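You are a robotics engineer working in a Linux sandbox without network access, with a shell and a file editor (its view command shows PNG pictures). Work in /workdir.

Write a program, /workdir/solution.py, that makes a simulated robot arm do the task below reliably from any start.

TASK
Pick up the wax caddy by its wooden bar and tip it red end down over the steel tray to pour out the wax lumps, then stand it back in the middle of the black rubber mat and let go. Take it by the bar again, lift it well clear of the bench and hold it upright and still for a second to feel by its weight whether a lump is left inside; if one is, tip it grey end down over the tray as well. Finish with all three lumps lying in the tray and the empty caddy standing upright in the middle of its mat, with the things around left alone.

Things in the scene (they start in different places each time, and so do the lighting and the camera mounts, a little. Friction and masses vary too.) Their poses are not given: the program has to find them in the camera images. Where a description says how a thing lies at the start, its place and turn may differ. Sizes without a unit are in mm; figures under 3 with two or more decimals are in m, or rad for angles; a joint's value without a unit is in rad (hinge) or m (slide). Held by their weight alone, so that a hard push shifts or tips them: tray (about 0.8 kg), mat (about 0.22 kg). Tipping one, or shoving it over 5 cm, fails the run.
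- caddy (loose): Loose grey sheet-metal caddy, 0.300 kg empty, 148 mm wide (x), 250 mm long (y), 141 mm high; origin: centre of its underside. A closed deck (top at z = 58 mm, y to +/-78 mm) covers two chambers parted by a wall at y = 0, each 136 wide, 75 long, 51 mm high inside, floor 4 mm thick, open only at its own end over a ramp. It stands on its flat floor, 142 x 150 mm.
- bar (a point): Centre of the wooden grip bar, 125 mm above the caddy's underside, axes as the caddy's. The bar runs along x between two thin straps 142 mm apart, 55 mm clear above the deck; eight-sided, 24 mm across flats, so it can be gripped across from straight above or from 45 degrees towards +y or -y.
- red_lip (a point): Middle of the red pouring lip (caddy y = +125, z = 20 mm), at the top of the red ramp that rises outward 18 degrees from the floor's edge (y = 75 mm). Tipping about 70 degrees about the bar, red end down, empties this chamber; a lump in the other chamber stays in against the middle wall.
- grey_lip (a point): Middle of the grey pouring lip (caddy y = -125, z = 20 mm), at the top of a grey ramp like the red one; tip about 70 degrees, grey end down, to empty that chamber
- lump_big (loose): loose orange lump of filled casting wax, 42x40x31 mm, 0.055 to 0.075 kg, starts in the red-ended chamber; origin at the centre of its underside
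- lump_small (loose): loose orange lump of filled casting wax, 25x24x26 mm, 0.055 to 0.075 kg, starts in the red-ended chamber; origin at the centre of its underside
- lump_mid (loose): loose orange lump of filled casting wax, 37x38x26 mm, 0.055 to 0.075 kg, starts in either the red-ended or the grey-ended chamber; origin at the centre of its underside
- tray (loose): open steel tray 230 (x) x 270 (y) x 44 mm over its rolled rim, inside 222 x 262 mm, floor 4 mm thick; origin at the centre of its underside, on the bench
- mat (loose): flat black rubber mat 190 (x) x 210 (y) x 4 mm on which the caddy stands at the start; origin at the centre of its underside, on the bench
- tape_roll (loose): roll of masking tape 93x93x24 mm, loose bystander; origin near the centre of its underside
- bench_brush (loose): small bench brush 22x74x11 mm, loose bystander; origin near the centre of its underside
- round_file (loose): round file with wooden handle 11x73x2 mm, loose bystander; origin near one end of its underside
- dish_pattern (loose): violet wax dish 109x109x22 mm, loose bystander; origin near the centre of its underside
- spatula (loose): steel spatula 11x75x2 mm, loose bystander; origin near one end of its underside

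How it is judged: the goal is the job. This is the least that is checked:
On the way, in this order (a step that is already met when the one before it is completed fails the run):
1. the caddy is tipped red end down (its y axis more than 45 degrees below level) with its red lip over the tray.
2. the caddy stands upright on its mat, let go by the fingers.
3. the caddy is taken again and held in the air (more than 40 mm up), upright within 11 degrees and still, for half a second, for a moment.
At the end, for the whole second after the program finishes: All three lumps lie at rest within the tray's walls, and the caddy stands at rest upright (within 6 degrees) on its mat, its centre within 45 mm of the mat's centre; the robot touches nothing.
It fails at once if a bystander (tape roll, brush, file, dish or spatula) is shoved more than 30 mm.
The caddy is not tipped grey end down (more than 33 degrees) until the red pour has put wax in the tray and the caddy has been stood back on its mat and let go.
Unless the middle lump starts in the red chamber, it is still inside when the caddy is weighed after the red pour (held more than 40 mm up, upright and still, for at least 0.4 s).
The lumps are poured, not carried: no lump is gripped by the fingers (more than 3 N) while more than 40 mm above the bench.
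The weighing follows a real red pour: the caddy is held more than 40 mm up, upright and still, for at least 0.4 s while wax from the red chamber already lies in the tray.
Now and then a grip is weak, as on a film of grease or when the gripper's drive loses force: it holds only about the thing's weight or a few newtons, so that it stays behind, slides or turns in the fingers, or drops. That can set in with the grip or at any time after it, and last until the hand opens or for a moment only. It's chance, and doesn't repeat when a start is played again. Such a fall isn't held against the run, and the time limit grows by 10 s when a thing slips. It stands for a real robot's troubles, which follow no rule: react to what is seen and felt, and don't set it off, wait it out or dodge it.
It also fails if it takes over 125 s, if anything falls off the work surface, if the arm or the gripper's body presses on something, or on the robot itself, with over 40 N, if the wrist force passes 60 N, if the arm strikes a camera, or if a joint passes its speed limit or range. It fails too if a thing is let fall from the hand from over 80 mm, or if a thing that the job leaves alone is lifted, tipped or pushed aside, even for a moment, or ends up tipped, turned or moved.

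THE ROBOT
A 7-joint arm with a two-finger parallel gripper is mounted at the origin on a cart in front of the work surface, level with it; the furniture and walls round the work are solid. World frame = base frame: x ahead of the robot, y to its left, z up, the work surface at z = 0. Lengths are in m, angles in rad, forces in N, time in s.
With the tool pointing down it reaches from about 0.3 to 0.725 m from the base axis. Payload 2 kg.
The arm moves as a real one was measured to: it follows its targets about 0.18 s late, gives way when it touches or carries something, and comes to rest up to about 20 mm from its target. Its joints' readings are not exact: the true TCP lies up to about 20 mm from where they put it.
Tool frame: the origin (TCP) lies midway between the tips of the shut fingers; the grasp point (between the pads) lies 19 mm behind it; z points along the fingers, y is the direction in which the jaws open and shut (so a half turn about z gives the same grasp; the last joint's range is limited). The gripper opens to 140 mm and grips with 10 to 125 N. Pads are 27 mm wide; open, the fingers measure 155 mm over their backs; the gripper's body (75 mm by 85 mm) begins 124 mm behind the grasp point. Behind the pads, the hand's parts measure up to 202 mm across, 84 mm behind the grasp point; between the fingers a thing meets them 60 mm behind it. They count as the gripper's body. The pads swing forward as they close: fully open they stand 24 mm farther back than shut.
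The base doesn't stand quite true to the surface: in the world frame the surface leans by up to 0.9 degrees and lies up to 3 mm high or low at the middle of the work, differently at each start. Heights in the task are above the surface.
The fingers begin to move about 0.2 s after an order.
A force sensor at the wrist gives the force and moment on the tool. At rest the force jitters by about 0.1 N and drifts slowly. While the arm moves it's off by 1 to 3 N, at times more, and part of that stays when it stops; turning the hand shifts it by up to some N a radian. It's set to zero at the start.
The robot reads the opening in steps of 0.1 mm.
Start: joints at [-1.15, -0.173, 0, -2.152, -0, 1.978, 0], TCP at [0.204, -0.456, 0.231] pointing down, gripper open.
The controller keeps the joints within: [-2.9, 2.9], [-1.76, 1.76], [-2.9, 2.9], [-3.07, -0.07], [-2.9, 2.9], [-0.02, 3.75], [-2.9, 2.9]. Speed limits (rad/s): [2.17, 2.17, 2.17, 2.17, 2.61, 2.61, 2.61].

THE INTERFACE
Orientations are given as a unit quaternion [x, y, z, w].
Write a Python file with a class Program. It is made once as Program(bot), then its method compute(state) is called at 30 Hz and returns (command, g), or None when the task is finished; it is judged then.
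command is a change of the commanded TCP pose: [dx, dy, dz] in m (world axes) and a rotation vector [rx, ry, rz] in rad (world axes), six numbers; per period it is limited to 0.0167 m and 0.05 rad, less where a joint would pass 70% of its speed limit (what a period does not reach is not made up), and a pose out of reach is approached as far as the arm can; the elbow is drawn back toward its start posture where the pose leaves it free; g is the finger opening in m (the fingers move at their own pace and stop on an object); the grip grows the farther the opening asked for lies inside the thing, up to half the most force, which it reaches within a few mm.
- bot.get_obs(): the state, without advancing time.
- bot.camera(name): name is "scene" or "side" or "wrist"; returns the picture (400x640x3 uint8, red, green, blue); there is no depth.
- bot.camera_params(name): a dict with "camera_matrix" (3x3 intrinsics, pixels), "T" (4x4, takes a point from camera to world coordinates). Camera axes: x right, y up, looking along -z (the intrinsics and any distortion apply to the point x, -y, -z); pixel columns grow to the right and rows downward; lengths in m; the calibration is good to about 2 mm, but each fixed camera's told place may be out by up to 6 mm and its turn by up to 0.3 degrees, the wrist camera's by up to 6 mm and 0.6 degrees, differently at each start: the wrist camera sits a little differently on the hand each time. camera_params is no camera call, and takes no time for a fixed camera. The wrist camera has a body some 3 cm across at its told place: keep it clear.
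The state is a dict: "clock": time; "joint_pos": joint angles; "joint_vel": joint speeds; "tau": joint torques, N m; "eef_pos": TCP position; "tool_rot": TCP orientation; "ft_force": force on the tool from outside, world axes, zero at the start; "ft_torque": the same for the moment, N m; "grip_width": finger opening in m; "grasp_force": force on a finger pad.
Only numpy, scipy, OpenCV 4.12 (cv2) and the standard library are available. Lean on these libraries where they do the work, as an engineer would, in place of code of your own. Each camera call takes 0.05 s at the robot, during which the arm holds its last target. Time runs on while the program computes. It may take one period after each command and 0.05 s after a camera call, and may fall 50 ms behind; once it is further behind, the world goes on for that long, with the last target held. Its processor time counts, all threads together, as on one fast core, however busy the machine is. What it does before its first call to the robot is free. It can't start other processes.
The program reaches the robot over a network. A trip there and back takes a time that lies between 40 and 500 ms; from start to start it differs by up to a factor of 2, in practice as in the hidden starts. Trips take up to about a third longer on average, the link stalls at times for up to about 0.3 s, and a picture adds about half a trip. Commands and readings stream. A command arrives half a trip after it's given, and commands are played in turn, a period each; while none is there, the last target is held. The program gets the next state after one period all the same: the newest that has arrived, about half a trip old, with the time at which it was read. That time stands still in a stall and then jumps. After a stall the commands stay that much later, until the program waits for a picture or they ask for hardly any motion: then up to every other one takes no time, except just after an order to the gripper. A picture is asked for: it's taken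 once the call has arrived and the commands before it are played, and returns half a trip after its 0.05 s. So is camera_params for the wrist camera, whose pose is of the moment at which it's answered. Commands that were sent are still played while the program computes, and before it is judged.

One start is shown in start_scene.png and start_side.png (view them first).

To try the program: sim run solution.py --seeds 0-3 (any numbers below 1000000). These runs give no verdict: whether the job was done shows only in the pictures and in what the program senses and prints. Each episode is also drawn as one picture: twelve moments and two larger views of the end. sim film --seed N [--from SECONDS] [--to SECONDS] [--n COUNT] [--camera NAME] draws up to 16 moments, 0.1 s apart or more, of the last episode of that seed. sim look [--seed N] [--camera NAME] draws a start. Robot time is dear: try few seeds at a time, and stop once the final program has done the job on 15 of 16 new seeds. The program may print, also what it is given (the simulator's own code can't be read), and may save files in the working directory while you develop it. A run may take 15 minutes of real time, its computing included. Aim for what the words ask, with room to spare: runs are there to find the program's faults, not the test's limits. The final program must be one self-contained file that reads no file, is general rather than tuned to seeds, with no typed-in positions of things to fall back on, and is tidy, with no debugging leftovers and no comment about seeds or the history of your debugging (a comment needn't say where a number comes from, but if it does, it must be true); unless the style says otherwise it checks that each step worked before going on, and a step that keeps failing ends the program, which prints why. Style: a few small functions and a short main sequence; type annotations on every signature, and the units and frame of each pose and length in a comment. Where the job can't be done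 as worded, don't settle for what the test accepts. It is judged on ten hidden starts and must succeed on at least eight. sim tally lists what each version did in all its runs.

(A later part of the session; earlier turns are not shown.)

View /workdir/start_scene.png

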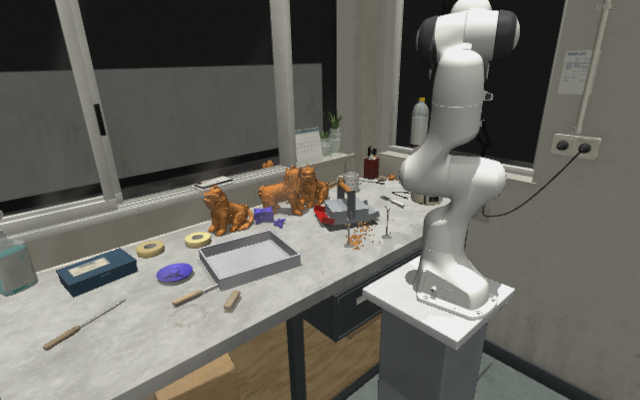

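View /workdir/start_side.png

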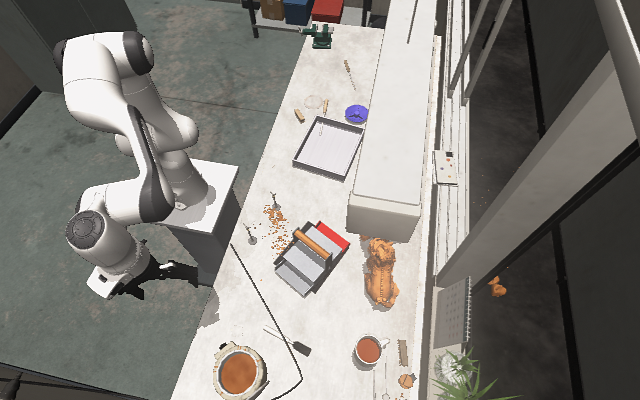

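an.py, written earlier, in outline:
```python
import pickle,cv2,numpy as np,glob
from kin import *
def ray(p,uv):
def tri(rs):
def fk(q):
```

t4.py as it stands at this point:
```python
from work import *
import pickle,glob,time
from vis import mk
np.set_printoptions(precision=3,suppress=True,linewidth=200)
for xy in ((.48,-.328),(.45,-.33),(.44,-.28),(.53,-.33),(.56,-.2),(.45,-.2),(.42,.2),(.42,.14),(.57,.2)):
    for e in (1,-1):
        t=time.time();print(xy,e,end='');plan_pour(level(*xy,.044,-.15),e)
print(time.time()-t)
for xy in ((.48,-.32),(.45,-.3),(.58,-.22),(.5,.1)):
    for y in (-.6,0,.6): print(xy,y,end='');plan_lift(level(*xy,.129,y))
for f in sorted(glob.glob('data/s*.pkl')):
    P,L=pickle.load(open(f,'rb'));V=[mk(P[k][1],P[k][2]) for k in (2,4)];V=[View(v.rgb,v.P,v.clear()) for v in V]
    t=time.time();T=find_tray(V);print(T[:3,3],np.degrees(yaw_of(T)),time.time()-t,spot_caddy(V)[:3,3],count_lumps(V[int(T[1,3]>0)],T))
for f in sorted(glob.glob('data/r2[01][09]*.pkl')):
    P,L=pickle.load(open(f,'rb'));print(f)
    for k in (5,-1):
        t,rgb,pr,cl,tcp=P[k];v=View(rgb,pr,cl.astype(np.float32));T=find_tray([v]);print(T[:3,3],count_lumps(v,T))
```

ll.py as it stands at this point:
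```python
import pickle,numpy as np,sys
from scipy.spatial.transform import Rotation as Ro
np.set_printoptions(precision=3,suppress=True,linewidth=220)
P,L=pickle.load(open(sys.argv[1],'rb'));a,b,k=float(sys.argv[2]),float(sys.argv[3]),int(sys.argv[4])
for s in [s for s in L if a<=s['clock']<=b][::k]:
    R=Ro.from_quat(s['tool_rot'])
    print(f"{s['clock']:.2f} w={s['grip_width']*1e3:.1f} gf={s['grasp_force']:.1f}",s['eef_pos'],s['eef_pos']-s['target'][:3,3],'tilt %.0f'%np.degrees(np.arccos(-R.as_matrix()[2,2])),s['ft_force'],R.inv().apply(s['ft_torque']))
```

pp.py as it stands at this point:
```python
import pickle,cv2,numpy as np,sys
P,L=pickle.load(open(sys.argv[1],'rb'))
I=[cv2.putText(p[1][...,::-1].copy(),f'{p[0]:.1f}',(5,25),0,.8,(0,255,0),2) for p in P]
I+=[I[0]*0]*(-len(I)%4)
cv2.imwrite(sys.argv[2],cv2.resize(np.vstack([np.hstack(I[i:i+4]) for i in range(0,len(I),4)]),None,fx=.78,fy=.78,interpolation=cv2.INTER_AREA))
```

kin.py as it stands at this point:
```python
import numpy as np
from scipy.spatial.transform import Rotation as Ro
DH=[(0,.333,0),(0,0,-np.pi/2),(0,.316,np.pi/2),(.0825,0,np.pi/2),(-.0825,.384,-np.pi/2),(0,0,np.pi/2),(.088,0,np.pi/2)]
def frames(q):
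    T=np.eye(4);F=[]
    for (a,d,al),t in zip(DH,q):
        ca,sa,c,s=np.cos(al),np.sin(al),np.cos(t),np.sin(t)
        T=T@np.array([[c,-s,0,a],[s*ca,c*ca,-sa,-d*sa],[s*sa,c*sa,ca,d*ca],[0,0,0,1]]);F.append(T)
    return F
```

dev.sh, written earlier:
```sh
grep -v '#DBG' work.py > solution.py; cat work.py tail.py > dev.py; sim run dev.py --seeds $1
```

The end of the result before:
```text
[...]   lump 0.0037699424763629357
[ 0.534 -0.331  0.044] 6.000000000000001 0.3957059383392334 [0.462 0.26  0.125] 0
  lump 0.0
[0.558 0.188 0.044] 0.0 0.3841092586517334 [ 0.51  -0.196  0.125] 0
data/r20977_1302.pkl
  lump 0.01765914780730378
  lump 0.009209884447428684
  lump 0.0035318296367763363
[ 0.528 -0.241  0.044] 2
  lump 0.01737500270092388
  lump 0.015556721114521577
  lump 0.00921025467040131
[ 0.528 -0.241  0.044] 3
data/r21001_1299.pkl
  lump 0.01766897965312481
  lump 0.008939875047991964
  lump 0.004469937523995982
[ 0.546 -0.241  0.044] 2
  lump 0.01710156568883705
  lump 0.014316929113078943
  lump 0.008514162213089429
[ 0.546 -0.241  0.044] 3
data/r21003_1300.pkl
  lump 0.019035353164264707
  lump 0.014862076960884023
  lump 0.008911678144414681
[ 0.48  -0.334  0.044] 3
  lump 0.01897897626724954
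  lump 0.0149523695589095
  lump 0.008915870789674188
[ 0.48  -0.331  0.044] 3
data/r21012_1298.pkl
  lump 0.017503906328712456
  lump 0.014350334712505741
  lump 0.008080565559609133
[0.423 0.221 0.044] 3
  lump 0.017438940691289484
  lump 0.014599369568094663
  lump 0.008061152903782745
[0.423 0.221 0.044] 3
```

```bash
cd /workdir; python3 - <<'E'
s=open('work.py').read()
s=s.replace("radius * pixel < 0.008","radius * pixel < 0.0063").replace("1.25 * radius","1.2 * radius")
s=s.replace("for y in (-0.03, 0.07)])","for y in (0.0, 0.10)])")
s=s.replace('''        path = [rolled(raised(over, (POUR_Z - CARRY_Z) * min(tilt / LEAN, 1)), -end * tilt)
                for tilt in np.r_[0, LEAN / 2, np.linspace(LEAN, POUR_TILT, 6)]]
''','''        path = [tipping(over, end, tilt) for tilt in np.r_[0, LEAN / 2, np.linspace(LEAN, POUR_TILT, 6)]]
''')
s=s.replace('''def plan_pour''','''def tipping(over: Array, end: int, tilt: float) -> Array:
    """Caddy pose at a tilt (rad) from an upright pose: it sinks, then advances so that the lip sweeps less."""
    sink = np.interp(tilt, [0, LEAN], [0, CARRY_Z - POUR_Z])  # m
    advance = np.interp(tilt, [LEAN, POUR_TILT], [0, 0.045])  # m
    return rolled(over @ level(0, end * advance, -sink), -end * tilt)


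def plan_pour''')
s=s.replace("shifts, plans = grid(0.06), []","shifts, plans = grid(0.07), []").replace(" - 0.1 * np.linalg.norm(shifts, axis=1)\n        shift =","\n        shift =")
s=s.replace("margin = (TRAY_HALF - abs((landing @ over[:3, :3].T + shifts[:, None]) @ tray[:3, :2])).min(axis=(1, 2))","spots = (landing @ over[:3, :3].T + shifts[:, None]) @ tray[:3, :2]  # m, tray frame\n        margin = (TRAY_HALF - abs(spots)).min(axis=1) @ [0.01, 0.01]+0*0")
s=s.replace("margin = (TRAY_HALF - abs(spots)).min(axis=1) @ [0.01, 0.01]+0*0","margins = (TRAY_HALF - abs(spots)).min(axis=1)  # m, along the tray's x and y")
s=s.replace("score = 3 * np.minimum(room, CLEAR) + margin - 0.03 * abs(turn)","score = 3 * np.minimum(room, CLEAR) + margins.min(axis=1) + 0.2 * margins.sum(axis=1) - 0.05 * abs(turn)").replace("margin[score.argmax()]","margins[score.argmax()]")
open('work.py','w').write(s)
E
python3 t4.py | head -19; time sh dev.sh 11,16,19,40
```

```text
(0.48, -0.328) 1  pour (np.float64(0.14999999999999997), array([0.028, 0.   , 0.   ]), np.float64(0.021446664075342736), array([0.022, 0.028]))
(0.48, -0.328) -1  pour (np.float64(-5.551115123125783e-17), array([0.028, 0.056, 0.   ]), np.float64(0.026779722002852946), array([0.04 , 0.052]))
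(0.45, -0.33) 1  pour (np.float64(0.14999999999999997), array([0.042, 0.028, 0.   ]), np.float64(0.020640532357673214), array([ 0.01 , -0.004]))
(0.45, -0.33) -1  pour (np.float64(-5.551115123125783e-17), array([0.042, 0.07 , 0.   ]), np.float64(0.024475734350907885), array([0.029, 0.036]))
(0.44, -0.28) 1  pour (np.float64(0.14999999999999997), array([0.042, 0.   , 0.   ]), np.float64(0.020505041056690543), array([0.012, 0.028]))
(0.44, -0.28) -1  pour (np.float64(-5.551115123125783e-17), array([0.028, 0.056, 0.   ]), np.float64(0.025619820315948116), array([0.04 , 0.052]))
(0.53, -0.33) 1  pour (np.float64(0.14999999999999997), array([ 0.   , -0.028,  0.   ]), np.float64(0.01935758541077652), array([0.05 , 0.062]))
(0.53, -0.33) -1  pour (np.float64(0.3), array([0.014, 0.056, 0.   ]), np.float64(0.031806844596828754), array([0.05 , 0.072]))
(0.56, -0.2) 1  pour (np.float64(-5.551115123125783e-17), array([ 0.   , -0.042,  0.   ]), np.float64(0.0330645727063195), array([0.049, 0.073]))
(0.56, -0.2) -1  pour (np.float64(0.45), array([0.   , 0.042, 0.   ]), np.float64(0.028661785848598492), array([0.049, 0.074]))
(0.45, -0.2) 1  pour (np.float64(-5.551115123125783e-17), array([ 0.   , -0.014,  0.   ]), np.float64(0.02122789520166804), array([0.051, 0.048]))
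(0.45, -0.2) -1  pour (np.float64(0.3), array([0.014, 0.056, 0.   ]), np.float64(0.042931999895115674), array([0.05 , 0.072]))
(0.42, 0.2) 1  pour (np.float64(-5.551115123125783e-17), array([ 0.028, -0.042,  0.   ]), np.float64(0.07832934342221907), array([0.035, 0.057]))
(0.42, 0.2) -1  pour (np.float64(-0.15000000000000002), array([0.   , 0.056, 0.   ]), np.float64(0.1447779045225921), array([0.045, 0.068]))
(0.42, 0.14) 1  pour (np.float64(-5.551115123125783e-17), array([ 0.028, -0.042,  0.   ]), np.float64(0.046968109686379544), array([0.035, 0.057]))
(0.42, 0.14) -1  pour (np.float64(-0.15000000000000002), array([0.   , 0.042, 0.   ]), np.float64(0.0758335977776301), array([0.049, 0.072]))
(0.57, 0.2) 1  pour (np.float64(-0.30000000000000004), array([ 0.014, -0.056,  0.   ]), np.float64(0.02255998752614527), array([0.038, 0.058]))
(0.57, 0.2) -1  pour (np.float64(-0.15000000000000002), array([0.   , 0.042, 0.   ]), np.float64(0.05212063611938793), array([0.049, 0.072]))
0.22266006469726562
seed 11: ran (96.46 s, 3.69 s of it while the program computed)
  peaks (forces smoothed over 0.04 s; joint_speed as a share of its limit): {'wrist_N': 10.05, 'joint_speed': 0.33}
  printed:
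      fit6 10.1917 [0.4706 0.3293 0.1368] 0.042886985964915685 0.9552003776708718
      fit [0.4713 0.3296 0.125 ] 0.29763106176145837 0.9668851237026426
      tray [ 0.522 -0.301  0.044] -0.05235987755982989 mat [0.483 0.353 0.   ]
      lift [0. 0. 0.] 0.09813361417777706
      closed 14.5583 0.022494 62.560053896158934 [0.2667 1.1225 0.1467]
      grip 17.625 3614 [-0.004   0.0027  0.0076  0.0101 -0.0533  0.0106] 0.9681830534315196
      pour (np.float64(0.14999999999999997), array([ 0.   , -0.042,  0.   ]), np.float64(0.021709927704903154), array([0.0459, 0.073 ]))
      grip 27.3083 3785 [-0.0035  0.0032  0.0056  0.0401 -0.0448  0.0061] 0.9763914268269631
      lift [0. 0. 0.] 0.0960049164724003
      down 38.9833 [-0.0032 -0.0036 -0.0001 -0.0188  0.008   0.0166] [-2.7922 -0.1547  7.1723]
      fit6 42.6167 [0.4792 0.3537 0.1364] 0.042534365922574945 0.9547710986957054
      fit [0.4803 0.3542 0.1261] 0.2475093107744593 0.9659055373742755
      tray [ 0.522 -0.298  0.044] -0.05235987755982989
      lump 0.017378796979067298
      lump 0.008657627262099437
      lump 0.003320048663257926
      lift [0. 0. 0.] 0.0978300756471472
      load 56.6 [0.4783 0.3513 0.1748] 0.4615728210827809
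      closed 60.0417 0.022494 62.059420784935355 [-0.3587 -0.1186  0.8602]
      load 64.9667 [0.4786 0.3482 0.1764] 0.45960295523499944
      grip 65.475 3479 [-0.0036  0.0028  0.005   0.0061 -0.0434  0.0016] 0.9573066162692532
      weight 3.413188481317212 3.0900975718337116
    The caddy weighs 3.41 N; empty it is 2.94 N.
      pour (np.float64(0.3), array([0.014, 0.042, 0.   ]), np.float64(0.028561436200947865), array([0.0444, 0.0678]))
      grip 74.8833 3365 [-0.0039  0.0029  0.0016  0.0009 -0.0402 -0.0032] 0.9594567523754708
      lift [0. 0. 0.] 0.0960049164724003
      down 86.2167 [-0.0015 -0.0064  0.0006 -0.0207  0.0088  0.0082] [-2.759  -3.2289  8.0498]
      fit6 89.8833 [0.4811 0.348  0.1383] 0.04515052178891737 0.9505929287557007
      fit [0.4821 0.3484 0.126 ] 0.2437454571802592 0.9648914659331179
      tray [ 0.522 -0.298  0.044] -0.05235987755982989
      lump 0.01733569205335672
      lump 0.014102399925161612
      lump 0.00840904596572558
    Done: three lumps lie in the tray and the caddy stands on its mat.
    data/r21893_1958.pkl
seed 16: ran (67.13 s, 2.42 s of it while the program computed)
  peaks (forces smoothed over 0.04 s; joint_speed as a share of its limit): {'wrist_N': 23.03, 'joint_speed': 0.32}
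  printed:
      fit6 11.1083 [ 0.5276 -0.3416  0.1479] 0.0410991347226256 0.9482083391391655
      fit [ 0.5265 -0.341   0.1305] -0.0649175905483275 0.966570105665357
      tray [0.552 0.194 0.044] 0.05235987755982989 mat [ 0.519  -0.334   0.0055]
      lift [0.04 0.05 0.  ] 0.02355963702466443
      closed 15.35 0.02277 61.35568856068029 [-0.9459  0.859   2.8346]
      grip 18.8083 3697 [ 0.0019  0.0003  0.0087 -0.0244 -0.0185 -0.008 ] 0.9549632002870212
      pour (np.float64(-0.30000000000000004), array([ 0.014, -0.056,  0.   ]), np.float64(0.04148483487246392), array([0.0451, 0.0666]))
      grip 27.15 3323 [ 0.0023  0.0002  0.0096  0.0187 -0.0187 -0.0034] 0.9613977620477312
      lift [0.04 0.04 0.  ] 0.022163969756296767
      down 36.675 [ 0.002   0.0024  0.0169  0.0186  0.0128 -0.0032] [0.0685 1.6852 2.942 ]
      fit6 40.1083 [ 0.5215 -0.333   0.1496] 0.046573616863865616 0.9449292999202366
      fit [ 0.5209 -0.3326  0.1298] 0.07405530768068072 0.9666219985446085
      tray [0.558 0.197 0.044] 0.1047197551196598
      lump 0.01804495143153105
      lump 0.015037459526275873
      lump 0.009022475715765525
      lift [0.03 0.04 0.  ] 0.019561723599726827
      load 51.775 [ 0.5482 -0.2906  0.1782] 0.4649356540613634
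      closed 55.3 0.022907999999999998 61.177922364020105 [-1.8723  1.5365  3.4411]
      load 60.775 [ 0.5454 -0.2931  0.1807] 0.4632769588430085
      grip 61.1333 3750 [ 0.0026  0.0005  0.0107 -0.0134 -0.0316  0.0146] 0.9707632882352963
      weight 2.9754206476141216 2.560307288340541
    The caddy weighs 2.98 N; empty it is 2.94 N.
      lift [0.04 0.04 0.  ] 0.022163969756296767
    Stopped: the hand cannot get to its place.
    data/r21840_1957.pkl
seed 19: ran (96.46 s, 3.58 s of it while the program computed)
  peaks (forces smoothed over 0.04 s; joint_speed as a share of its limit): {'wrist_N': 8.3, 'joint_speed': 0.33}
  printed:
      fit6 12.2167 [ 0.5297 -0.2619  0.1421] 0.026690876901041695 0.9522842957566358
      fit [ 0.5304 -0.2626  0.1344] -0.8522159082430937 0.9634086177716095
      tray [0.525 0.263 0.044] 0.0 mat [ 0.513  -0.268   0.0094]
      lift [0. 0. 0.] 0.021498885392306072
      closed 17.7167 0.022217999999999998 63.220529659282235 [ 0.7189  0.3339 -0.0423]
      grip 20.7583 3531 [-0.0051 -0.0024 -0.001   0.0072 -0.0151 -0.0002] 0.9748274405907023
      pour (np.float64(-0.30000000000000004), array([ 0.014, -0.042,  0.   ]), np.float64(0.04711094164052598), array([0.0429, 0.0653]))
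      grip 29.6083 3602 [-0.0051 -0.0021 -0.0016  0.0295 -0.0279 -0.006 ] 0.9810595135287699
      lift [0. 0. 0.] 0.02270499025244571
      down 40.1 [-0.004   0.0026 -0.0003  0.0102  0.0155  0.0087] [-2.0782  1.7635  5.7502]
      fit6 43.6833 [ 0.5044 -0.2653  0.1401] 0.02846483676094503 0.955003242173241
      fit [ 0.505  -0.2659  0.1326] -0.8113275887054664 0.9641141933036042
      tray [0.528 0.263 0.044] 0.0
      lump 0.019458775117646442
      lump 0.0091048547559593
      lump 0.002993657710407145
      lift [0. 0. 0.] 0.018083027367531562
      load 56.225 [ 0.5008 -0.2678  0.1819] 0.46095971395302393
      closed 60.725 0.022217999999999998 62.939169643732065 [0.9793 0.2551 0.32  ]
      load 65.5667 [ 0.5013 -0.2626  0.1833] 0.4586951797480263
      grip 66.1083 3616 [-0.005  -0.0021 -0.0019  0.0209 -0.0137  0.0017] 0.9838390959217886
      weight 3.543739340965431 3.28651812111204
    The caddy weighs 3.54 N; empty it is 2.94 N.
      pour (np.float64(-0.15000000000000002), array([0.   , 0.056, 0.   ]), np.float64(0.08565451660296176), array([0.0489, 0.0753]))
      grip 75.5 4774 [-0.0051 -0.002  -0.0026  0.0049 -0.013  -0.0044] 0.9730204192815464
      lift [0. 0. 0.] 0.02270499025244571
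      down 86.6083 [-0.0058  0.0001 -0.0017  0.0032  0.0206 -0.0125] [-3.8579  1.2108  6.6175]
      fit6 90.1417 [ 0.5012 -0.2685  0.1414] 0.029824801958533348 0.9536940815320372
      fit [ 0.5014 -0.2687  0.1328] -0.8270073591719146 0.9641978959488231
      tray [0.525 0.263 0.044] 0.0
      lump 0.01935591596508225
      lump 0.01484531026587955
      lump 0.009505636738589621
    Done: three lumps lie in the tray and the caddy stands on its mat.
    data/r21892_1960.pkl
seed 40: ran (70.2 s, 2.89 s of it while the program computed)
  peaks (forces smoothed over 0.04 s; joint_speed as a share of its limit): {'wrist_N': 6.41, 'joint_speed': 0.51}
  printed:
      fit6 9.5167 [0.5338 0.1029 0.138 ] 0.04917456552804495 0.9594769142590536
      fit [0.5356 0.1025 0.1243] -0.2762659302179584 0.9710573690236026
      tray [ 0.477 -0.298  0.044] -0.20943951023931953 mat [ 0.549   0.11   -0.0007]
      lift [0. 0. 0.] 0.04720873659248602
      closed 14.625 0.02277 61.503670485690236 [0.3157 0.367  0.712 ]
      grip 17.225 3595 [-0.009  -0.0034  0.0003 -0.0016 -0.0113 -0.006 ] 0.9779736702271395
      pour (np.float64(-5.551115123125783e-17), array([ 0.014, -0.014,  0.   ]), np.float64(0.01831768710835119), array([0.0288, 0.0403]))
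      grip 25.6583 3808 [-0.009  -0.0035  0.0036  0.0237 -0.0293 -0.0001] 0.9763062086058478
      lift [-0.01  0.    0.  ] 0.025196806344170986
      down 37.2583 [ 0.0051  0.0018  0.0014 -0.0022 -0.0008  0.002 ] [-1.5405  0.0403  4.655 ]
      fit6 40.625 [0.5499 0.1092 0.1403] 0.04893488342151669 0.9550520561969835
      fit [0.5507 0.1086 0.1258] -0.5408339163552642 0.9689111282750144
      tray [ 0.474 -0.298  0.044] -0.20943951023931953
      lump 0.019388720021411475
      lump 0.01342296001482333
      lump 0.00907207563845176
      lift [-0.01  0.    0.  ] 0.023485467488399525
      load 51.05 [0.5372 0.1093 0.1752] 0.4570027661809947
      closed 54.375 0.02277 62.78464729897678 [0.6985 0.4165 0.6859]
      load 59.475 [0.5355 0.1073 0.1776] 0.45524935793478816
      grip 59.8833 3530 [-0.0056 -0.0032 -0.0009  0.0204 -0.0363 -0.003 ] 0.9885835598250792
      weight 3.178691889110784 2.8818596098508995
    The caddy weighs 3.18 N; empty it is 2.94 N.
      lift [-0.01  0.    0.  ] 0.025196806344170986
      down 64.95 [0.0052 0.0016 0.0014 0.004  0.0003 0.0012] [-0.0281 -0.4352  2.6573]
      fit6 68.2833 [0.5524 0.1073 0.1389] 0.04873962538312493 0.9560372218218294
      fit [0.5534 0.1067 0.1248] -0.5453550689971285 0.97042243374616
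    Done: three lumps lie in the tray and the caddy stands on its mat.
    data/r21852_1962.pkl
seed 11 drawn, picture: /workdir/pics/film_18_11.png
seed 16 drawn, picture: /workdir/pics/film_18_16.png
seed 19 drawn, picture: /workdir/pics/film_18_19.png
seed 40 drawn, picture: /workdir/pics/film_18_40.png
4 run

real	3m6.968s
user	0m0.041s
sys	0m0.004s
```

```bash
cd /workdir; python3 ll.py data/r21840_1957.pkl 14.5 19 5;echo; python3 ll.py data/r21840_1957.pkl 31 38 6; echo; python3 ll.py data/r21840_1957.pkl 55 68 6; python3 pp.py data/r21840_1957.pkl a.png
```

View /workdir/a.png

```text
14.52 w=70.0 gf=0.0 [ 0.525 -0.338  0.097] [-0.001  0.003 -0.002] tilt 1 [0.059 0.122 0.291] [-0.117  0.025 -0.003]
14.68 w=60.0 gf=0.0 [ 0.525 -0.338  0.097] [-0.001  0.003 -0.002] tilt 1 [0.077 0.057 0.024] [-0.131  0.03  -0.006]
14.85 w=22.9 gf=60.7 [ 0.525 -0.339  0.097] [-0.001  0.002 -0.001] tilt 1 [-0.748  0.718  1.916] [ 0.063 -0.18   0.058]
15.01 w=22.8 gf=61.2 [ 0.525 -0.339  0.097] [-0.001  0.002 -0.002] tilt 1 [-0.651  0.694  1.166] [-0.107 -0.239  0.03 ]
15.18 w=22.8 gf=61.3 [ 0.525 -0.339  0.097] [-0.001  0.002 -0.002] tilt 1 [-0.778  0.817  2.098] [-0.073 -0.264  0.029]
15.35 w=22.8 gf=61.4 [ 0.525 -0.339  0.097] [-0.001  0.002 -0.002] tilt 1 [-0.946  0.859  2.835] [-0.059 -0.286  0.025]
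15.52 w=22.8 gf=61.4 [ 0.525 -0.339  0.097] [-0.001  0.002 -0.005] tilt 1 [-0.667  0.713  3.069] [-0.065 -0.273  0.024]
15.68 w=22.8 gf=61.4 [ 0.525 -0.339  0.097] [-0.001  0.002 -0.013] tilt 1 [-0.725  0.653  3.04 ] [-0.093 -0.244  0.032]
15.85 w=22.8 gf=61.3 [ 0.525 -0.339  0.097] [-0.001  0.002 -0.023] tilt 1 [-0.32   0.38   1.714] [-0.17  -0.105  0.035]
16.00 w=22.8 gf=60.9 [ 0.525 -0.339  0.097] [-0.001  0.002 -0.03 ] tilt 1 [ 0.768 -0.382 -1.635] [-0.38   0.211  0.044]
16.18 w=22.8 gf=60.9 [ 0.525 -0.339  0.097] [-0.001  0.002 -0.032] tilt 1 [-0.013  0.186 -4.701] [-0.251  0.003 -0.004]
16.32 w=22.8 gf=60.9 [ 0.526 -0.34   0.101] [-0.005 -0.005 -0.029] tilt 1 [-0.021 -0.008 -5.191] [-0.232  0.011 -0.005]
16.52 w=22.8 gf=61.0 [ 0.528 -0.341  0.107] [-0.014 -0.02  -0.022] tilt 1 [-0.276 -0.158 -9.072] [-0.004  0.301 -0.041]
16.68 w=22.8 gf=61.3 [ 0.529 -0.34   0.107] [-0.026 -0.034 -0.022] tilt 1 [-0.75  -1.076 -7.918] [-0.253  0.045 -0.013]
16.85 w=22.8 gf=62.0 [ 0.534 -0.333  0.108] [-0.03  -0.039 -0.021] tilt 1 [-0.331 -1.472 -4.128] [-0.383 -0.094 -0.01 ]
17.02 w=22.8 gf=62.0 [ 0.546 -0.319  0.111] [-0.021 -0.028 -0.018] tilt 1 [-0.239 -0.003 -4.416] [-0.3   -0.014 -0.006]
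17.16 w=22.8 gf=62.0 [ 0.556 -0.304  0.114] [-0.011 -0.013 -0.025] tilt 1 [ 0.511  0.514 -4.651] [-0.175  0.04  -0.01 ]
17.34 w=22.8 gf=62.0 [ 0.565 -0.29   0.115] [-0.002  0.001 -0.04 ] tilt 1 [ 0.701  0.986 -4.415] [-0.045  0.062  0.006]
17.50 w=22.8 gf=61.9 [ 0.566 -0.287  0.117] [-0.     0.004 -0.058] tilt 1 [ 0.225 -0.133 -4.743] [-0.27  -0.029 -0.008]
17.68 w=22.8 gf=62.0 [ 0.567 -0.288  0.123] [ 0.001  0.003 -0.064] tilt 1 [ 0.677  0.745 -5.462] [-0.217 -0.014 -0.009]
17.85 w=22.8 gf=62.0 [ 0.57  -0.289  0.138] [ 0.003  0.002 -0.051] tilt 1 [ 0.426  0.075 -5.338] [-0.259  0.039  0.001]
17.98 w=22.8 gf=62.0 [ 0.571 -0.289  0.154] [ 0.004  0.002 -0.035] tilt 1 [-0.306 -0.529 -4.386] [-0.246  0.036 -0.008]
18.17 w=22.8 gf=62.0 [ 0.571 -0.29   0.171] [ 0.005  0.001 -0.018] tilt 1 [ 0.355 -0.446 -3.286] [-0.23  -0.004  0.002]
18.34 w=22.8 gf=62.0 [ 0.571 -0.29   0.175] [ 0.005  0.001 -0.015] tilt 1 [ 0.432 -0.389 -5.173] [-0.279  0.032 -0.013]

31.01 w=22.8 gf=64.0 [0.568 0.125 0.243] [ 0.04   0.073 -0.011] tilt 1 [ 1.05   0.872 -3.348] [ 0.068  0.219 -0.01 ]
31.20 w=22.8 gf=64.0 [0.56  0.101 0.244] [ 0.049  0.101 -0.01 ] tilt 1 [ 1.482  1.651 -2.927] [0.016 0.185 0.004]
31.41 w=22.8 gf=64.0 [0.541 0.058 0.246] [ 0.04   0.116 -0.008] tilt 1 [ 0.151  1.854 -1.482] [ 0.015  0.154 -0.001]
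31.61 w=22.8 gf=64.0 [0.521 0.004 0.248] [ 0.019  0.122 -0.006] tilt 1 [-0.516  1.112 -1.7  ] [-0.062  0.085  0.001]
31.81 w=22.8 gf=64.0 [ 0.505 -0.055  0.249] [-0.008  0.119 -0.005] tilt 1 [-1.126  0.044 -3.151] [-0.119  0.028 -0.001]
32.00 w=22.8 gf=64.0 [ 0.496 -0.11   0.248] [-0.033  0.114 -0.006] tilt 1 [ 0.65  -1.221 -1.578] [-0.161  0.036  0.006]
32.18 w=22.8 gf=64.0 [ 0.495 -0.161  0.249] [-0.05   0.1   -0.005] tilt 1 [ 0.184 -1.589 -1.83 ] [-0.209 -0.111 -0.011]
32.39 w=22.8 gf=64.0 [ 0.51  -0.213  0.25 ] [-0.045  0.073 -0.004] tilt 0 [ 0.973 -0.653 -3.448] [-0.187 -0.049 -0.   ]
32.61 w=22.8 gf=64.0 [ 0.534 -0.257  0.247] [-0.025  0.037 -0.007] tilt 1 [-0.404 -0.065 -2.684] [-0.22   0.089 -0.005]
32.79 w=22.8 gf=64.0 [ 0.546 -0.284  0.244] [-0.013  0.01  -0.003] tilt 1 [-0.109 -1.522 -2.972] [-0.236  0.012  0.014]
32.99 w=22.8 gf=64.0 [ 0.554 -0.297  0.242] [-0.005 -0.003  0.014] tilt 1 [-0.127 -0.494 -2.417] [-0.225  0.02   0.003]
33.19 w=22.8 gf=64.0 [ 0.557 -0.296  0.24 ] [-0.002 -0.002  0.038] tilt 1 [-0.126  0.134 -2.391] [-0.051  0.041  0.002]
33.40 w=22.8 gf=64.0 [ 0.555 -0.294  0.229] [-0.004  0.     0.056] tilt 1 [-0.253 -0.268 -1.842] [-0.067 -0.015  0.   ]
33.61 w=22.8 gf=64.0 [ 0.555 -0.294  0.203] [-0.004 -0.     0.055] tilt 1 [ 0.214  1.004 -3.171] [-0.132  0.075  0.004]
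33.81 w=22.8 gf=64.0 [ 0.555 -0.295  0.171] [-0.004 -0.001  0.039] tilt 1 [ 0.054 -0.17  -2.749] [-0.153  0.081 -0.001]
34.01 w=22.8 gf=64.0 [ 0.554 -0.294  0.144] [-0.004  0.     0.015] tilt 1 [ 0.031 -0.093 -3.947] [-0.145  0.083  0.001]
34.21 w=22.8 gf=64.0 [ 0.554 -0.294  0.127] [ 0.006  0.011 -0.002] tilt 1 [ 0.431  0.337 -4.185] [-0.13   0.095  0.005]
34.39 w=22.8 gf=64.0 [ 0.554 -0.293  0.122] [ 0.021  0.027 -0.007] tilt 1 [ 0.195  0.667 -2.805] [-0.068  0.11   0.003]
34.61 w=22.8 gf=64.0 [ 0.549 -0.302  0.121] [ 0.028  0.03  -0.008] tilt 1 [ 0.813  1.532 -2.543] [-0.062  0.168  0.005]
34.80 w=22.8 gf=63.7 [ 0.538 -0.317  0.119] [ 0.019  0.017 -0.011] tilt 1 [ 1.721  2.89  -5.353] [ 0.91   1.195 -0.069]
34.90 w=22.8 gf=63.9 [ 0.531 -0.323  0.117] [ 0.012  0.011 -0.013] tilt 2 [-0.29   1.599 -3.507] [ 0.17   0.23  -0.002]
35.21 w=22.8 gf=64.0 [ 0.521 -0.333  0.119] [ 0.002  0.001 -0.01 ] tilt 1 [ 0.107  0.356 -2.795] [-0.12   0.158 -0.004]
35.41 w=22.8 gf=64.1 [ 0.521 -0.333  0.12 ] [ 0.002  0.001 -0.009] tilt 1 [ 0.094 -0.049 -2.917] [-0.171  0.145 -0.009]
35.60 w=22.8 gf=64.1 [ 0.521 -0.333  0.119] [ 0.002  0.001 -0.006] tilt 1 [-0.035  0.282 -2.564] [-0.138  0.115  0.004]
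35.80 w=22.8 gf=64.1 [ 0.521 -0.333  0.119] [ 0.002  0.001 -0.002] tilt 2 [ 0.041  0.243 -2.578] [-0.132  0.099 -0.001]
36.00 w=22.8 gf=64.2 [ 0.521 -0.332  0.117] [0.002 0.002 0.   ] tilt 1 [ 0.558  0.617 -1.03 ] [-0.1    0.074  0.007]
36.20 w=22.8 gf=64.4 [ 0.521 -0.332  0.116] [0.002 0.002 0.001] tilt 1 [0.048 0.833 0.805] [-0.029 -0.18   0.064]
36.40 w=22.8 gf=64.6 [ 0.521 -0.332  0.116] [0.002 0.002 0.   ] tilt 1 [0.033 1.754 2.608] [ 0.038 -0.381  0.124]
36.61 w=22.8 gf=64.7 [ 0.521 -0.332  0.115] [ 0.002  0.002 -0.   ] tilt 1 [-0.064  1.652  2.735] [ 0.038 -0.416  0.119]
36.80 w=22.8 gf=64.7 [ 0.521 -0.332  0.115] [ 0.002  0.002 -0.   ] tilt 1 [0.018 1.756 3.055] [ 0.059 -0.426  0.133]
36.98 w=22.8 gf=64.7 [ 0.521 -0.332  0.115] [ 0.002  0.002 -0.   ] tilt 1 [-0.171  1.724  2.812] [ 0.057 -0.416  0.133]
37.21 w=32.7 gf=0.0 [ 0.521 -0.332  0.115] [ 0.002  0.002 -0.   ] tilt 1 [0.221 0.164 0.474] [-0.097  0.035 -0.007]
37.41 w=70.0 gf=0.0 [ 0.52  -0.333  0.113] [ 0.001  0.001 -0.008] tilt 1 [-0.084 -0.014 -0.282] [-0.137  0.017 -0.004]
37.58 w=70.0 gf=0.0 [ 0.52  -0.333  0.112] [ 0.001  0.001 -0.031] tilt 1 [ 0.228 -0.215 -0.157] [-0.141  0.031 -0.015]
37.69 w=70.0 gf=0.0 [ 0.52  -0.333  0.112] [ 0.001  0.001 -0.06 ] tilt 1 [0.193 0.103 0.012] [-0.137  0.027 -0.01 ]
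37.97 w=70.0 gf=0.0 [ 0.522 -0.334  0.119] [ 0.003  0.    -0.073] tilt 1 [-0.086 -0.104 -1.538] [-0.11  -0.025 -0.004]

55.00 w=22.9 gf=61.2 [ 0.52  -0.331  0.097] [-0.001  0.002 -0.001] tilt 1 [-2.467  1.767  2.888] [ 0.167 -0.695  0.113]
55.21 w=22.9 gf=61.1 [ 0.52  -0.331  0.097] [-0.001  0.002 -0.001] tilt 1 [-1.968  1.595  3.329] [ 0.136 -0.575  0.104]
55.39 w=22.9 gf=61.2 [ 0.52  -0.331  0.097] [-0.001  0.002 -0.002] tilt 1 [-1.837  1.498  3.625] [ 0.127 -0.585  0.088]
55.60 w=22.9 gf=61.2 [ 0.52  -0.331  0.097] [-0.001  0.002 -0.011] tilt 1 [-1.855  1.397  3.618] [ 0.083 -0.581  0.081]
55.80 w=22.9 gf=61.3 [ 0.52  -0.331  0.097] [-0.001  0.002 -0.023] tilt 1 [-1.777  1.393  3.5  ] [ 0.039 -0.565  0.077]
56.00 w=22.9 gf=61.1 [ 0.52  -0.331  0.097] [-0.001  0.002 -0.031] tilt 1 [-1.133  0.74   1.426] [-0.179 -0.335  0.062]
56.21 w=22.9 gf=60.6 [ 0.52  -0.331  0.097] [-0.003 -0.    -0.031] tilt 1 [-0.513  0.131 -2.993] [-0.196 -0.066  0.013]
56.38 w=22.9 gf=60.6 [ 0.521 -0.331  0.101] [-0.01  -0.013 -0.028] tilt 1 [-0.177  0.012 -3.849] [-0.124 -0.009  0.008]
56.61 w=22.9 gf=61.0 [ 0.525 -0.332  0.111] [-0.019 -0.03  -0.018] tilt 1 [ 0.005  0.495 -3.257] [ 0.009  0.116 -0.   ]
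56.81 w=22.9 gf=61.0 [ 0.526 -0.331  0.115] [-0.025 -0.038 -0.014] tilt 1 [-0.028 -0.411 -2.729] [-0.206 -0.079 -0.002]
57.01 w=22.8 gf=60.9 [ 0.529 -0.325  0.114] [-0.022 -0.032 -0.02 ] tilt 0 [-2.104 -4.852 -6.114] [-1.564 -0.917 -0.035]
57.21 w=22.8 gf=60.8 [ 0.53  -0.322  0.112] [-0.021 -0.03  -0.041] tilt 0 [-4.428 -7.572 -7.922] [-2.45  -1.706  0.068]
57.41 w=22.8 gf=61.7 [ 0.532 -0.315  0.11 ] [-0.019 -0.022 -0.068] tilt 1 [-1.662 -1.913 -4.029] [-0.36  -0.187  0.031]
57.57 w=22.8 gf=61.8 [ 0.546 -0.3    0.116] [-0.005 -0.008 -0.085] tilt 0 [ 0.7    1.394 -3.353] [0.056 0.159 0.001]
57.81 w=22.8 gf=61.8 [ 0.553 -0.296  0.134] [ 0.002 -0.003 -0.076] tilt 0 [-0.066 -0.325 -2.831] [-0.126  0.023  0.002]
57.98 w=22.8 gf=61.8 [ 0.553 -0.296  0.156] [ 0.002 -0.004 -0.054] tilt 0 [ 0.166 -0.058 -2.836] [-0.082  0.038  0.002]
58.19 w=22.8 gf=61.8 [ 0.553 -0.296  0.183] [ 0.002 -0.004 -0.026] tilt 1 [ 0.148  0.399 -1.759] [-0.091  0.011 -0.005]
58.41 w=22.8 gf=61.8 [ 0.553 -0.297  0.198] [ 0.002 -0.004 -0.007] tilt 1 [ 0.218 -0.074 -2.054] [-0.085  0.011 -0.006]
58.61 w=22.8 gf=61.8 [ 0.553 -0.297  0.199] [ 0.002 -0.004  0.001] tilt 1 [ 0.032 -0.134 -3.117] [-0.084  0.001 -0.003]
58.79 w=22.8 gf=61.8 [ 0.553 -0.297  0.199] [ 0.002 -0.004  0.007] tilt 1 [ 0.008  0.    -2.797] [-0.086  0.005 -0.013]
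58.96 w=22.8 gf=61.8 [ 0.553 -0.296  0.197] [ 0.002 -0.004  0.01 ] tilt 1 [ 0.248 -0.012 -3.085] [-0.107  0.042 -0.003]
59.21 w=22.8 gf=61.8 [ 0.549 -0.295  0.189] [-0.002 -0.002  0.004] tilt 1 [ 0.092 -0.134 -3.101] [-0.12   0.047 -0.001]
59.38 w=22.8 gf=61.8 [ 0.547 -0.293  0.184] [-0.004 -0.001 -0.002] tilt 1 [-0.123  0.199 -2.879] [-0.127  0.075 -0.004]
59.58 w=22.8 gf=61.8 [ 0.545 -0.293  0.181] [-0.005 -0.    -0.005] tilt 1 [-0.274  0.001 -2.988] [-0.144  0.075 -0.001]
59.81 w=22.8 gf=61.8 [ 0.545 -0.293  0.181] [-0.006 -0.    -0.005] tilt 1 [-0.053  0.021 -2.866] [-0.137  0.092  0.004]
60.01 w=22.8 gf=61.8 [ 0.545 -0.293  0.181] [-0.006 -0.    -0.005] tilt 1 [ 0.062  0.076 -2.985] [-0.132  0.089  0.   ]
60.20 w=22.8 gf=61.8 [ 0.545 -0.293  0.181] [-0.006 -0.    -0.005] tilt 1 [ 0.047  0.035 -2.946] [-0.136  0.09   0.003]
60.41 w=22.8 gf=61.8 [ 0.545 -0.293  0.181] [-0.006 -0.    -0.005] tilt 1 [ 0.118  0.066 -3.018] [-0.142  0.091  0.002]
60.57 w=22.8 gf=61.8 [ 0.545 -0.293  0.181] [-0.006 -0.    -0.005] tilt 1 [ 0.161  0.126 -2.856] [-0.137  0.09  -0.005]
61.31 w=22.8 gf=61.8 [ 0.545 -0.293  0.181] [-0.006 -0.001 -0.005] tilt 1 [ 0.116  0.128 -2.971] [-0.141  0.087  0.008]
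61.48 w=22.8 gf=61.8 [ 0.545 -0.293  0.181] [-0.007 -0.     0.007] tilt 1 [ 0.052  0.122 -2.952] [-0.138  0.09  -0.001]
61.72 w=22.8 gf=61.8 [ 0.546 -0.293  0.18 ] [-0.01   0.     0.028] tilt 1 [ 0.188  0.035 -2.396] [-0.127  0.073  0.003]
61.90 w=22.8 gf=61.8 [ 0.547 -0.294  0.173] [-0.011  0.     0.039] tilt 1 [-0.576 -0.435 -1.04 ] [-0.124  0.06  -0.002]
62.12 w=22.8 gf=61.8 [ 0.55  -0.295  0.149] [-0.009 -0.     0.02 ] tilt 1 [-0.53  -0.707 -2.991] [-0.138  0.063  0.007]
62.31 w=22.8 gf=61.8 [ 0.552 -0.295  0.128] [ 0.003  0.009 -0.001] tilt 1 [-0.225  0.189 -4.289] [-0.156  0.076  0.002]
62.51 w=22.8 gf=61.8 [ 0.552 -0.296  0.121] [ 0.02   0.025 -0.009] tilt 1 [ 0.437  0.374 -3.514] [-0.107  0.138 -0.002]
62.71 w=22.8 gf=61.8 [ 0.549 -0.302  0.12 ] [ 0.028  0.03  -0.009] tilt 1 [ 0.86   0.952 -2.118] [-0.022  0.193  0.007]
62.92 w=22.8 gf=62.3 [ 0.541 -0.314  0.119] [ 0.022  0.02  -0.01 ] tilt 1 [ 3.854  5.634 -1.101] [ 1.694  1.568 -0.096]
63.11 w=22.8 gf=62.3 [ 0.538 -0.315  0.122] [ 0.019  0.019 -0.007] tilt 2 [ 4.998  7.03  -1.422] [ 2.163  2.218 -0.232]
63.32 w=22.8 gf=62.5 [ 0.537 -0.315  0.123] [ 0.018  0.019 -0.007] tilt 2 [ 5.579  6.784 -1.348] [ 2.117  2.286 -0.262]
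63.50 w=22.8 gf=62.5 [ 0.537 -0.315  0.123] [ 0.021  0.022 -0.006] tilt 2 [ 5.568  6.731 -1.482] [ 2.12   2.276 -0.258]
63.71 w=22.8 gf=62.5 [ 0.537 -0.315  0.123] [ 0.034  0.035 -0.003] tilt 2 [ 5.584  6.836 -1.398] [ 2.122  2.275 -0.255]
63.88 w=22.8 gf=62.6 [ 0.537 -0.315  0.123] [ 0.037  0.038 -0.002] tilt 2 [ 6.277  8.731 -0.139] [ 2.737  2.534 -0.219]
64.09 w=22.8 gf=63.0 [ 0.536 -0.316  0.123] [ 0.035  0.038 -0.002] tilt 2 [ 8.397 13.106  1.313] [ 4.288  3.636 -0.285]
64.30 w=22.8 gf=63.1 [ 0.534 -0.315  0.124] [ 0.033  0.038 -0.001] tilt 2 [ 9.372 13.33   0.481] [ 4.252  3.899 -0.388]
64.52 w=22.8 gf=63.2 [ 0.534 -0.315  0.124] [ 0.035  0.041 -0.001] tilt 2 [ 9.353 13.468  0.991] [ 4.279  3.909 -0.388]
64.69 w=22.8 gf=63.2 [ 0.534 -0.315  0.124] [0.046 0.054 0.003] tilt 2 [ 9.283 13.396  1.024] [ 4.282  3.904 -0.385]
64.92 w=22.8 gf=63.4 [ 0.534 -0.315  0.124] [0.048 0.057 0.004] tilt 2 [10.487 16.028  2.791] [ 5.107  4.372 -0.382]
65.12 w=22.8 gf=63.6 [ 0.533 -0.316  0.124] [0.047 0.056 0.004] tilt 2 [11.436 17.499  4.579] [ 5.411  4.679 -0.438]
65.30 w=22.8 gf=63.2 [ 0.533 -0.318  0.126] [0.047 0.054 0.006] tilt 2 [11.724 19.688  5.685] [ 6.197  5.    -0.364]
65.51 w=22.8 gf=63.0 [ 0.533 -0.319  0.127] [0.047 0.053 0.007] tilt 2 [11.887 18.778  4.89 ] [ 5.977  4.993 -0.397]
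```

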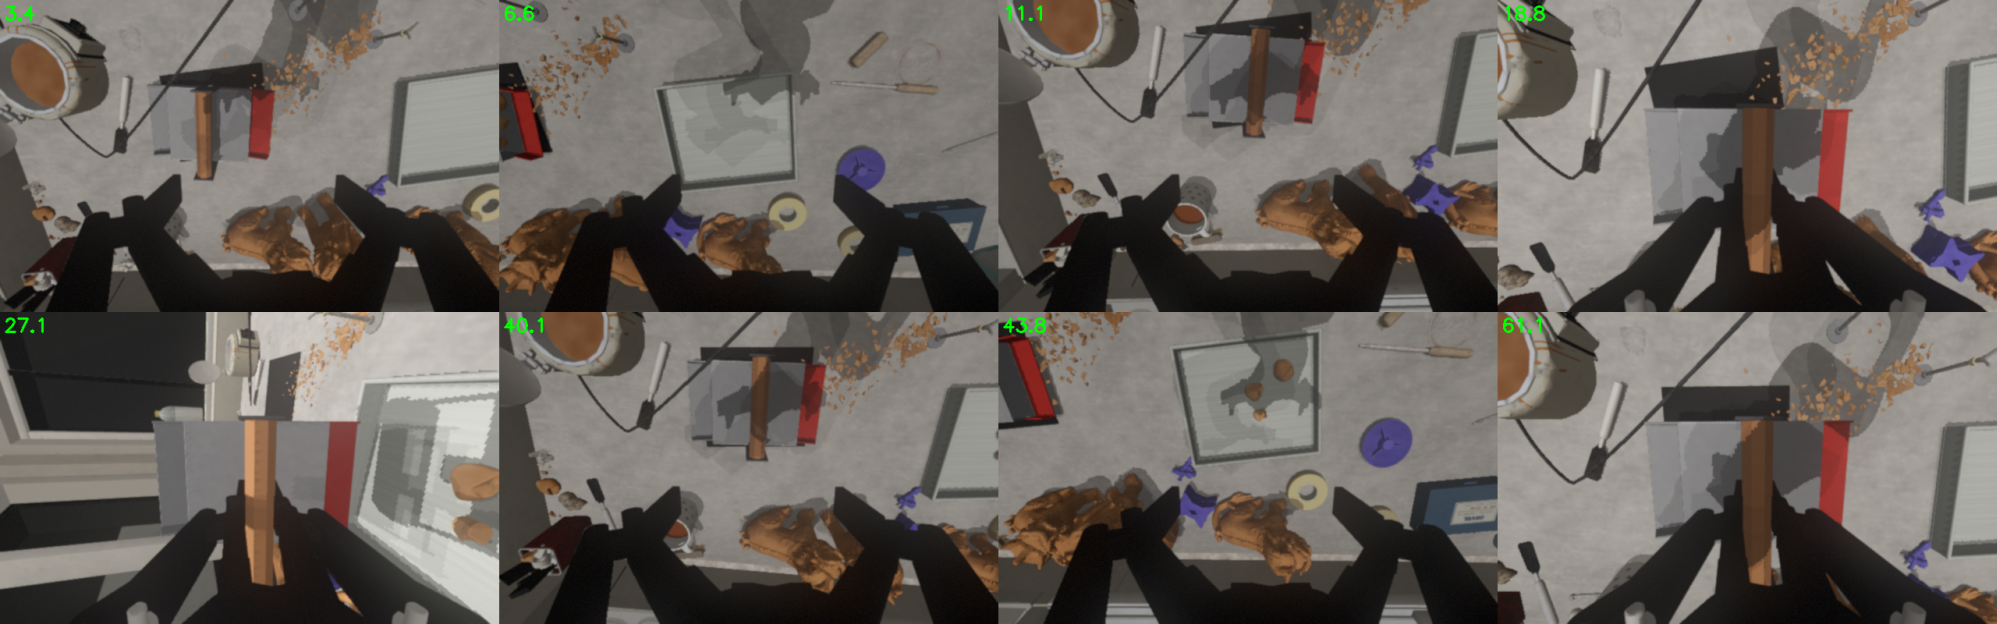

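```bash
cd /workdir; cat > an5.py <<'E'
import pickle,numpy as np,glob,sys
from scipy.spatial.transform import Rotation as Ro
from kin import frames
np.set_printoptions(precision=2,suppress=True,linewidth=220)
for f in sorted(glob.glob('data/r*.pkl')):
    P,L=pickle.load(open(f,'rb'))
    t=np.array([s['clock'] for s in L]);F=np.array([-s['ft_force'][2] for s in L]);z=np.array([s['eef_pos'][2] for s in L]);w=np.array([s['grip_width'] for s in L])
    up=Ro.from_quat([s['tool_rot'] for s in L]).as_matrix()[:,2,2]<-.985
    lab=np.where(w>.05,0,np.where((z>.15)&up,1,2)); lab[(lab==0)&~up]=2
    out=[];i=0
    for j in list(np.flatnonzero(np.diff(lab))+1)+[len(L)]:
        if lab[i]<2 and j-i>45: out.append(f"{'EH'[lab[i]]}[{t[i]:.0f}-{t[j-1]:.0f}] {F[i:j].mean():.2f}")
        i=j
    print(f[5:],*out)
E
python3 an5.py
cat > an6.py <<'E'
import pickle,numpy as np
np.set_printoptions(precision=3,suppress=True,linewidth=220)
for f,ts in (('r21840_1957',(51.775,60.775)),('r21852_1962',(51.05,59.475))):
    P,L=pickle.load(open(f'data/{f}.pkl','rb'))
    for T in ts:
        for s in [s for s in L if T-3.6<s['clock']<T-.6][::8]: print(round(s['clock'],2),s['joint_pos'][[1,2,3,5]],s['tau'][[1,3,5]],s['eef_pos'],s['ft_force'][2].round(2))
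        print()
E
python3 an6.py
```

```text
r20977_1302.pkl E[0-14] 0.00 H[16-23] 5.04 H[31-34] 3.70 E[39-50] 0.06 H[52-58] 3.79 H[66-69] 2.98 E[74-80] -0.11
r21001_1299.pkl E[0-13] 0.11 H[16-22] 4.81 H[30-34] 3.56 E[39-51] 0.06 H[54-60] 3.81 H[68-72] 2.84 E[78-84] 0.09
r21003_1300.pkl E[0-15] -0.05 H[18-25] 4.88 H[32-36] 2.83 E[42-57] -0.05 H[60-63] 2.66 E[68-76] -0.04
r21012_1298.pkl E[0-15] 0.28 H[18-25] 5.13 H[33-37] 3.09 E[43-56] 0.20 H[59-65] 3.13 H[72-76] 3.32 E[81-88] 0.19
r21478_1823.pkl E[0-77] 0.04
r21480_1822.pkl E[0-78] 0.27
r21840_1957.pkl E[0-15] 0.06 H[18-23] 4.71 H[30-34] 2.69 E[37-55] -0.05 H[58-62] 2.75
r21852_1962.pkl E[0-14] -0.04 H[16-21] 4.96 H[29-33] 2.61 E[38-54] -0.05 H[57-61] 2.80 E[66-68] -0.19
r21892_1960.pkl E[0-17] 0.28 H[20-25] 5.04 H[33-37] 3.77 E[41-60] 0.21 H[63-71] 3.76 H[79-83] 3.25 E[87-94] 0.36
r21893_1958.pkl E[0-14] -0.14 H[17-23] 4.70 H[30-36] 3.44 E[40-60] -0.22 H[62-71] 3.34 H[78-83] 2.55 E[87-94] -0.09
48.21 [ 0.106 -0.16  -1.869  1.986] [-35.422  25.845   3.015] [ 0.549 -0.224  0.214] 0.05
48.48 [ 0.143 -0.162 -1.835  1.986] [-36.804  25.854   2.719] [ 0.547 -0.253  0.208] -0.24
48.74 [ 0.174 -0.162 -1.806  1.986] [-37.879  25.842   2.467] [ 0.546 -0.274  0.204] 0.16
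48.99 [ 0.195 -0.162 -1.786  1.986] [-38.577  25.838   2.285] [ 0.546 -0.289  0.201] 0.09
49.25 [ 0.205 -0.155 -1.775  1.986] [-38.942  25.848   2.215] [ 0.546 -0.294  0.2  ] 0.08
49.54 [ 0.206 -0.14  -1.773  1.986] [-38.672  25.633   2.251] [ 0.548 -0.293  0.2  ] 0.15
49.8 [ 0.21  -0.128 -1.773  1.986] [-38.599  24.966   2.614] [ 0.547 -0.293  0.197] -0.08
50.08 [ 0.222 -0.116 -1.773  1.986] [-39.282  24.439   3.25 ] [ 0.546 -0.292  0.19 ] 0.16
50.33 [ 0.234 -0.106 -1.773  1.991] [-39.838  23.919   3.322] [ 0.546 -0.292  0.183] 0.06
50.56 [ 0.24  -0.099 -1.773  1.997] [-40.22   23.91    3.325] [ 0.547 -0.292  0.179] -0.09
50.87 [ 0.241 -0.09  -1.773  1.998] [-40.119  23.861   3.316] [ 0.548 -0.292  0.178] -0.09
51.14 [ 0.241 -0.082 -1.773  1.998] [-40.15   23.876   3.311] [ 0.548 -0.291  0.178] 0.0

57.21 [ 0.286 -0.009 -1.889  2.176] [-45.192  27.638   2.344] [ 0.53  -0.322  0.112] -7.92
57.45 [ 0.289 -0.001 -1.886  2.173] [-45.088  27.134   2.207] [ 0.535 -0.311  0.111] -4.35
57.74 [ 0.285  0.014 -1.849  2.139] [-46.201  26.882   1.941] [ 0.552 -0.295  0.128] -3.69
57.98 [ 0.26   0.014 -1.806  2.071] [-44.7    26.738   1.911] [ 0.553 -0.296  0.156] -2.84
58.27 [ 0.231  0.014 -1.76   1.998] [-42.39   26.163   1.867] [ 0.553 -0.297  0.191] -1.91
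58.54 [ 0.224  0.014 -1.747  1.98 ] [-42.546  26.582   1.969] [ 0.553 -0.297  0.199] -3.04
58.79 [ 0.224  0.014 -1.747  1.98 ] [-41.167  25.309   2.062] [ 0.553 -0.297  0.199] -2.8
59.07 [ 0.23   0.014 -1.75   1.98 ] [-41.284  25.022   2.786] [ 0.551 -0.296  0.194] -2.97
59.34 [ 0.238  0.013 -1.758  1.98 ] [-41.976  25.231   3.479] [ 0.547 -0.294  0.185] -2.97
59.58 [ 0.242  0.013 -1.762  1.981] [-42.057  25.178   3.526] [ 0.545 -0.293  0.181] -2.99
59.88 [ 0.242  0.013 -1.762  1.982] [-41.928  25.065   3.512] [ 0.545 -0.293  0.181] -2.82
60.12 [ 0.242  0.013 -1.762  1.982] [-41.941  25.069   3.501] [ 0.545 -0.293  0.181] -2.95

47.49 [-0.078  0.157 -2.073  2.013] [-28.034  24.006   3.393] [0.535 0.028 0.222] 0.37
47.74 [-0.059  0.173 -2.073  2.021] [-28.986  25.023   3.378] [0.534 0.058 0.213] -0.89
48.02 [-0.04   0.181 -2.072  2.03 ] [-29.529  25.863   3.367] [0.531 0.084 0.203] -0.69
48.28 [-0.025  0.181 -2.064  2.031] [-29.915  25.639   3.339] [0.53  0.099 0.199] 0.25
48.55 [-0.014  0.181 -2.057  2.031] [-30.357  25.625   3.308] [0.531 0.108 0.197] 0.31
48.79 [-0.012  0.17  -2.055  2.031] [-30.287  25.541   3.283] [0.531 0.108 0.197] 0.11
49.1 [-0.008  0.153 -2.055  2.035] [-30.134  24.591   3.328] [0.532 0.108 0.195] 0.43
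49.36 [ 0.005  0.141 -2.055  2.048] [-30.906  23.708   3.327] [0.535 0.109 0.189] 0.11
49.62 [ 0.02   0.129 -2.057  2.064] [-31.754  23.502   3.328] [0.537 0.109 0.181] -0.18
49.88 [ 0.027  0.118 -2.063  2.075] [-32.074  23.597   3.338] [0.537 0.109 0.176] 0.31
50.13 [ 0.028  0.109 -2.064  2.076] [-31.98   23.457   3.325] [0.537 0.109 0.175] 0.28
50.43 [ 0.028  0.099 -2.064  2.076] [-32.029  23.461   3.327] [0.537 0.109 0.175] 0.28

55.89 [ 0.123  0.024 -2.117  2.247] [-38.185  23.502   1.944] [0.552 0.11  0.113] -3.04
56.16 [ 0.117  0.024 -2.122  2.243] [-38.862  24.448   1.957] [0.55  0.111 0.114] -3.08
56.42 [ 0.088  0.023 -2.119  2.207] [-38.504  26.856   2.016] [0.545 0.11  0.128] -3.02
56.67 [ 0.043  0.022 -2.086  2.132] [-35.724  26.172   1.912] [0.543 0.109 0.161] -2.98
56.97 [ 0.01   0.021 -2.046  2.065] [-33.947  25.91    1.886] [0.544 0.109 0.192] -1.58
57.21 [ 0.007  0.02  -2.041  2.056] [-34.231  26.257   1.962] [0.544 0.109 0.195] -3.2
57.48 [ 0.007  0.02  -2.041  2.056] [-32.815  24.808   2.162] [0.544 0.109 0.195] -2.98
57.77 [ 0.014  0.019 -2.046  2.056] [-33.255  24.848   3.019] [0.541 0.108 0.189] -2.62
58.02 [ 0.023  0.018 -2.053  2.056] [-33.803  24.936   3.59 ] [0.536 0.107 0.181] -3.43
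58.29 [ 0.027  0.018 -2.056  2.06 ] [-33.853  24.829   3.531] [0.535 0.107 0.178] -2.91
58.56 [ 0.027  0.017 -2.056  2.061] [-33.784  24.78    3.521] [0.536 0.107 0.178] -2.83
58.7 [ 0.027  0.017 -2.056  2.061] [-33.788  24.782   3.519] [0.536 0.107 0.178] -2.95
```

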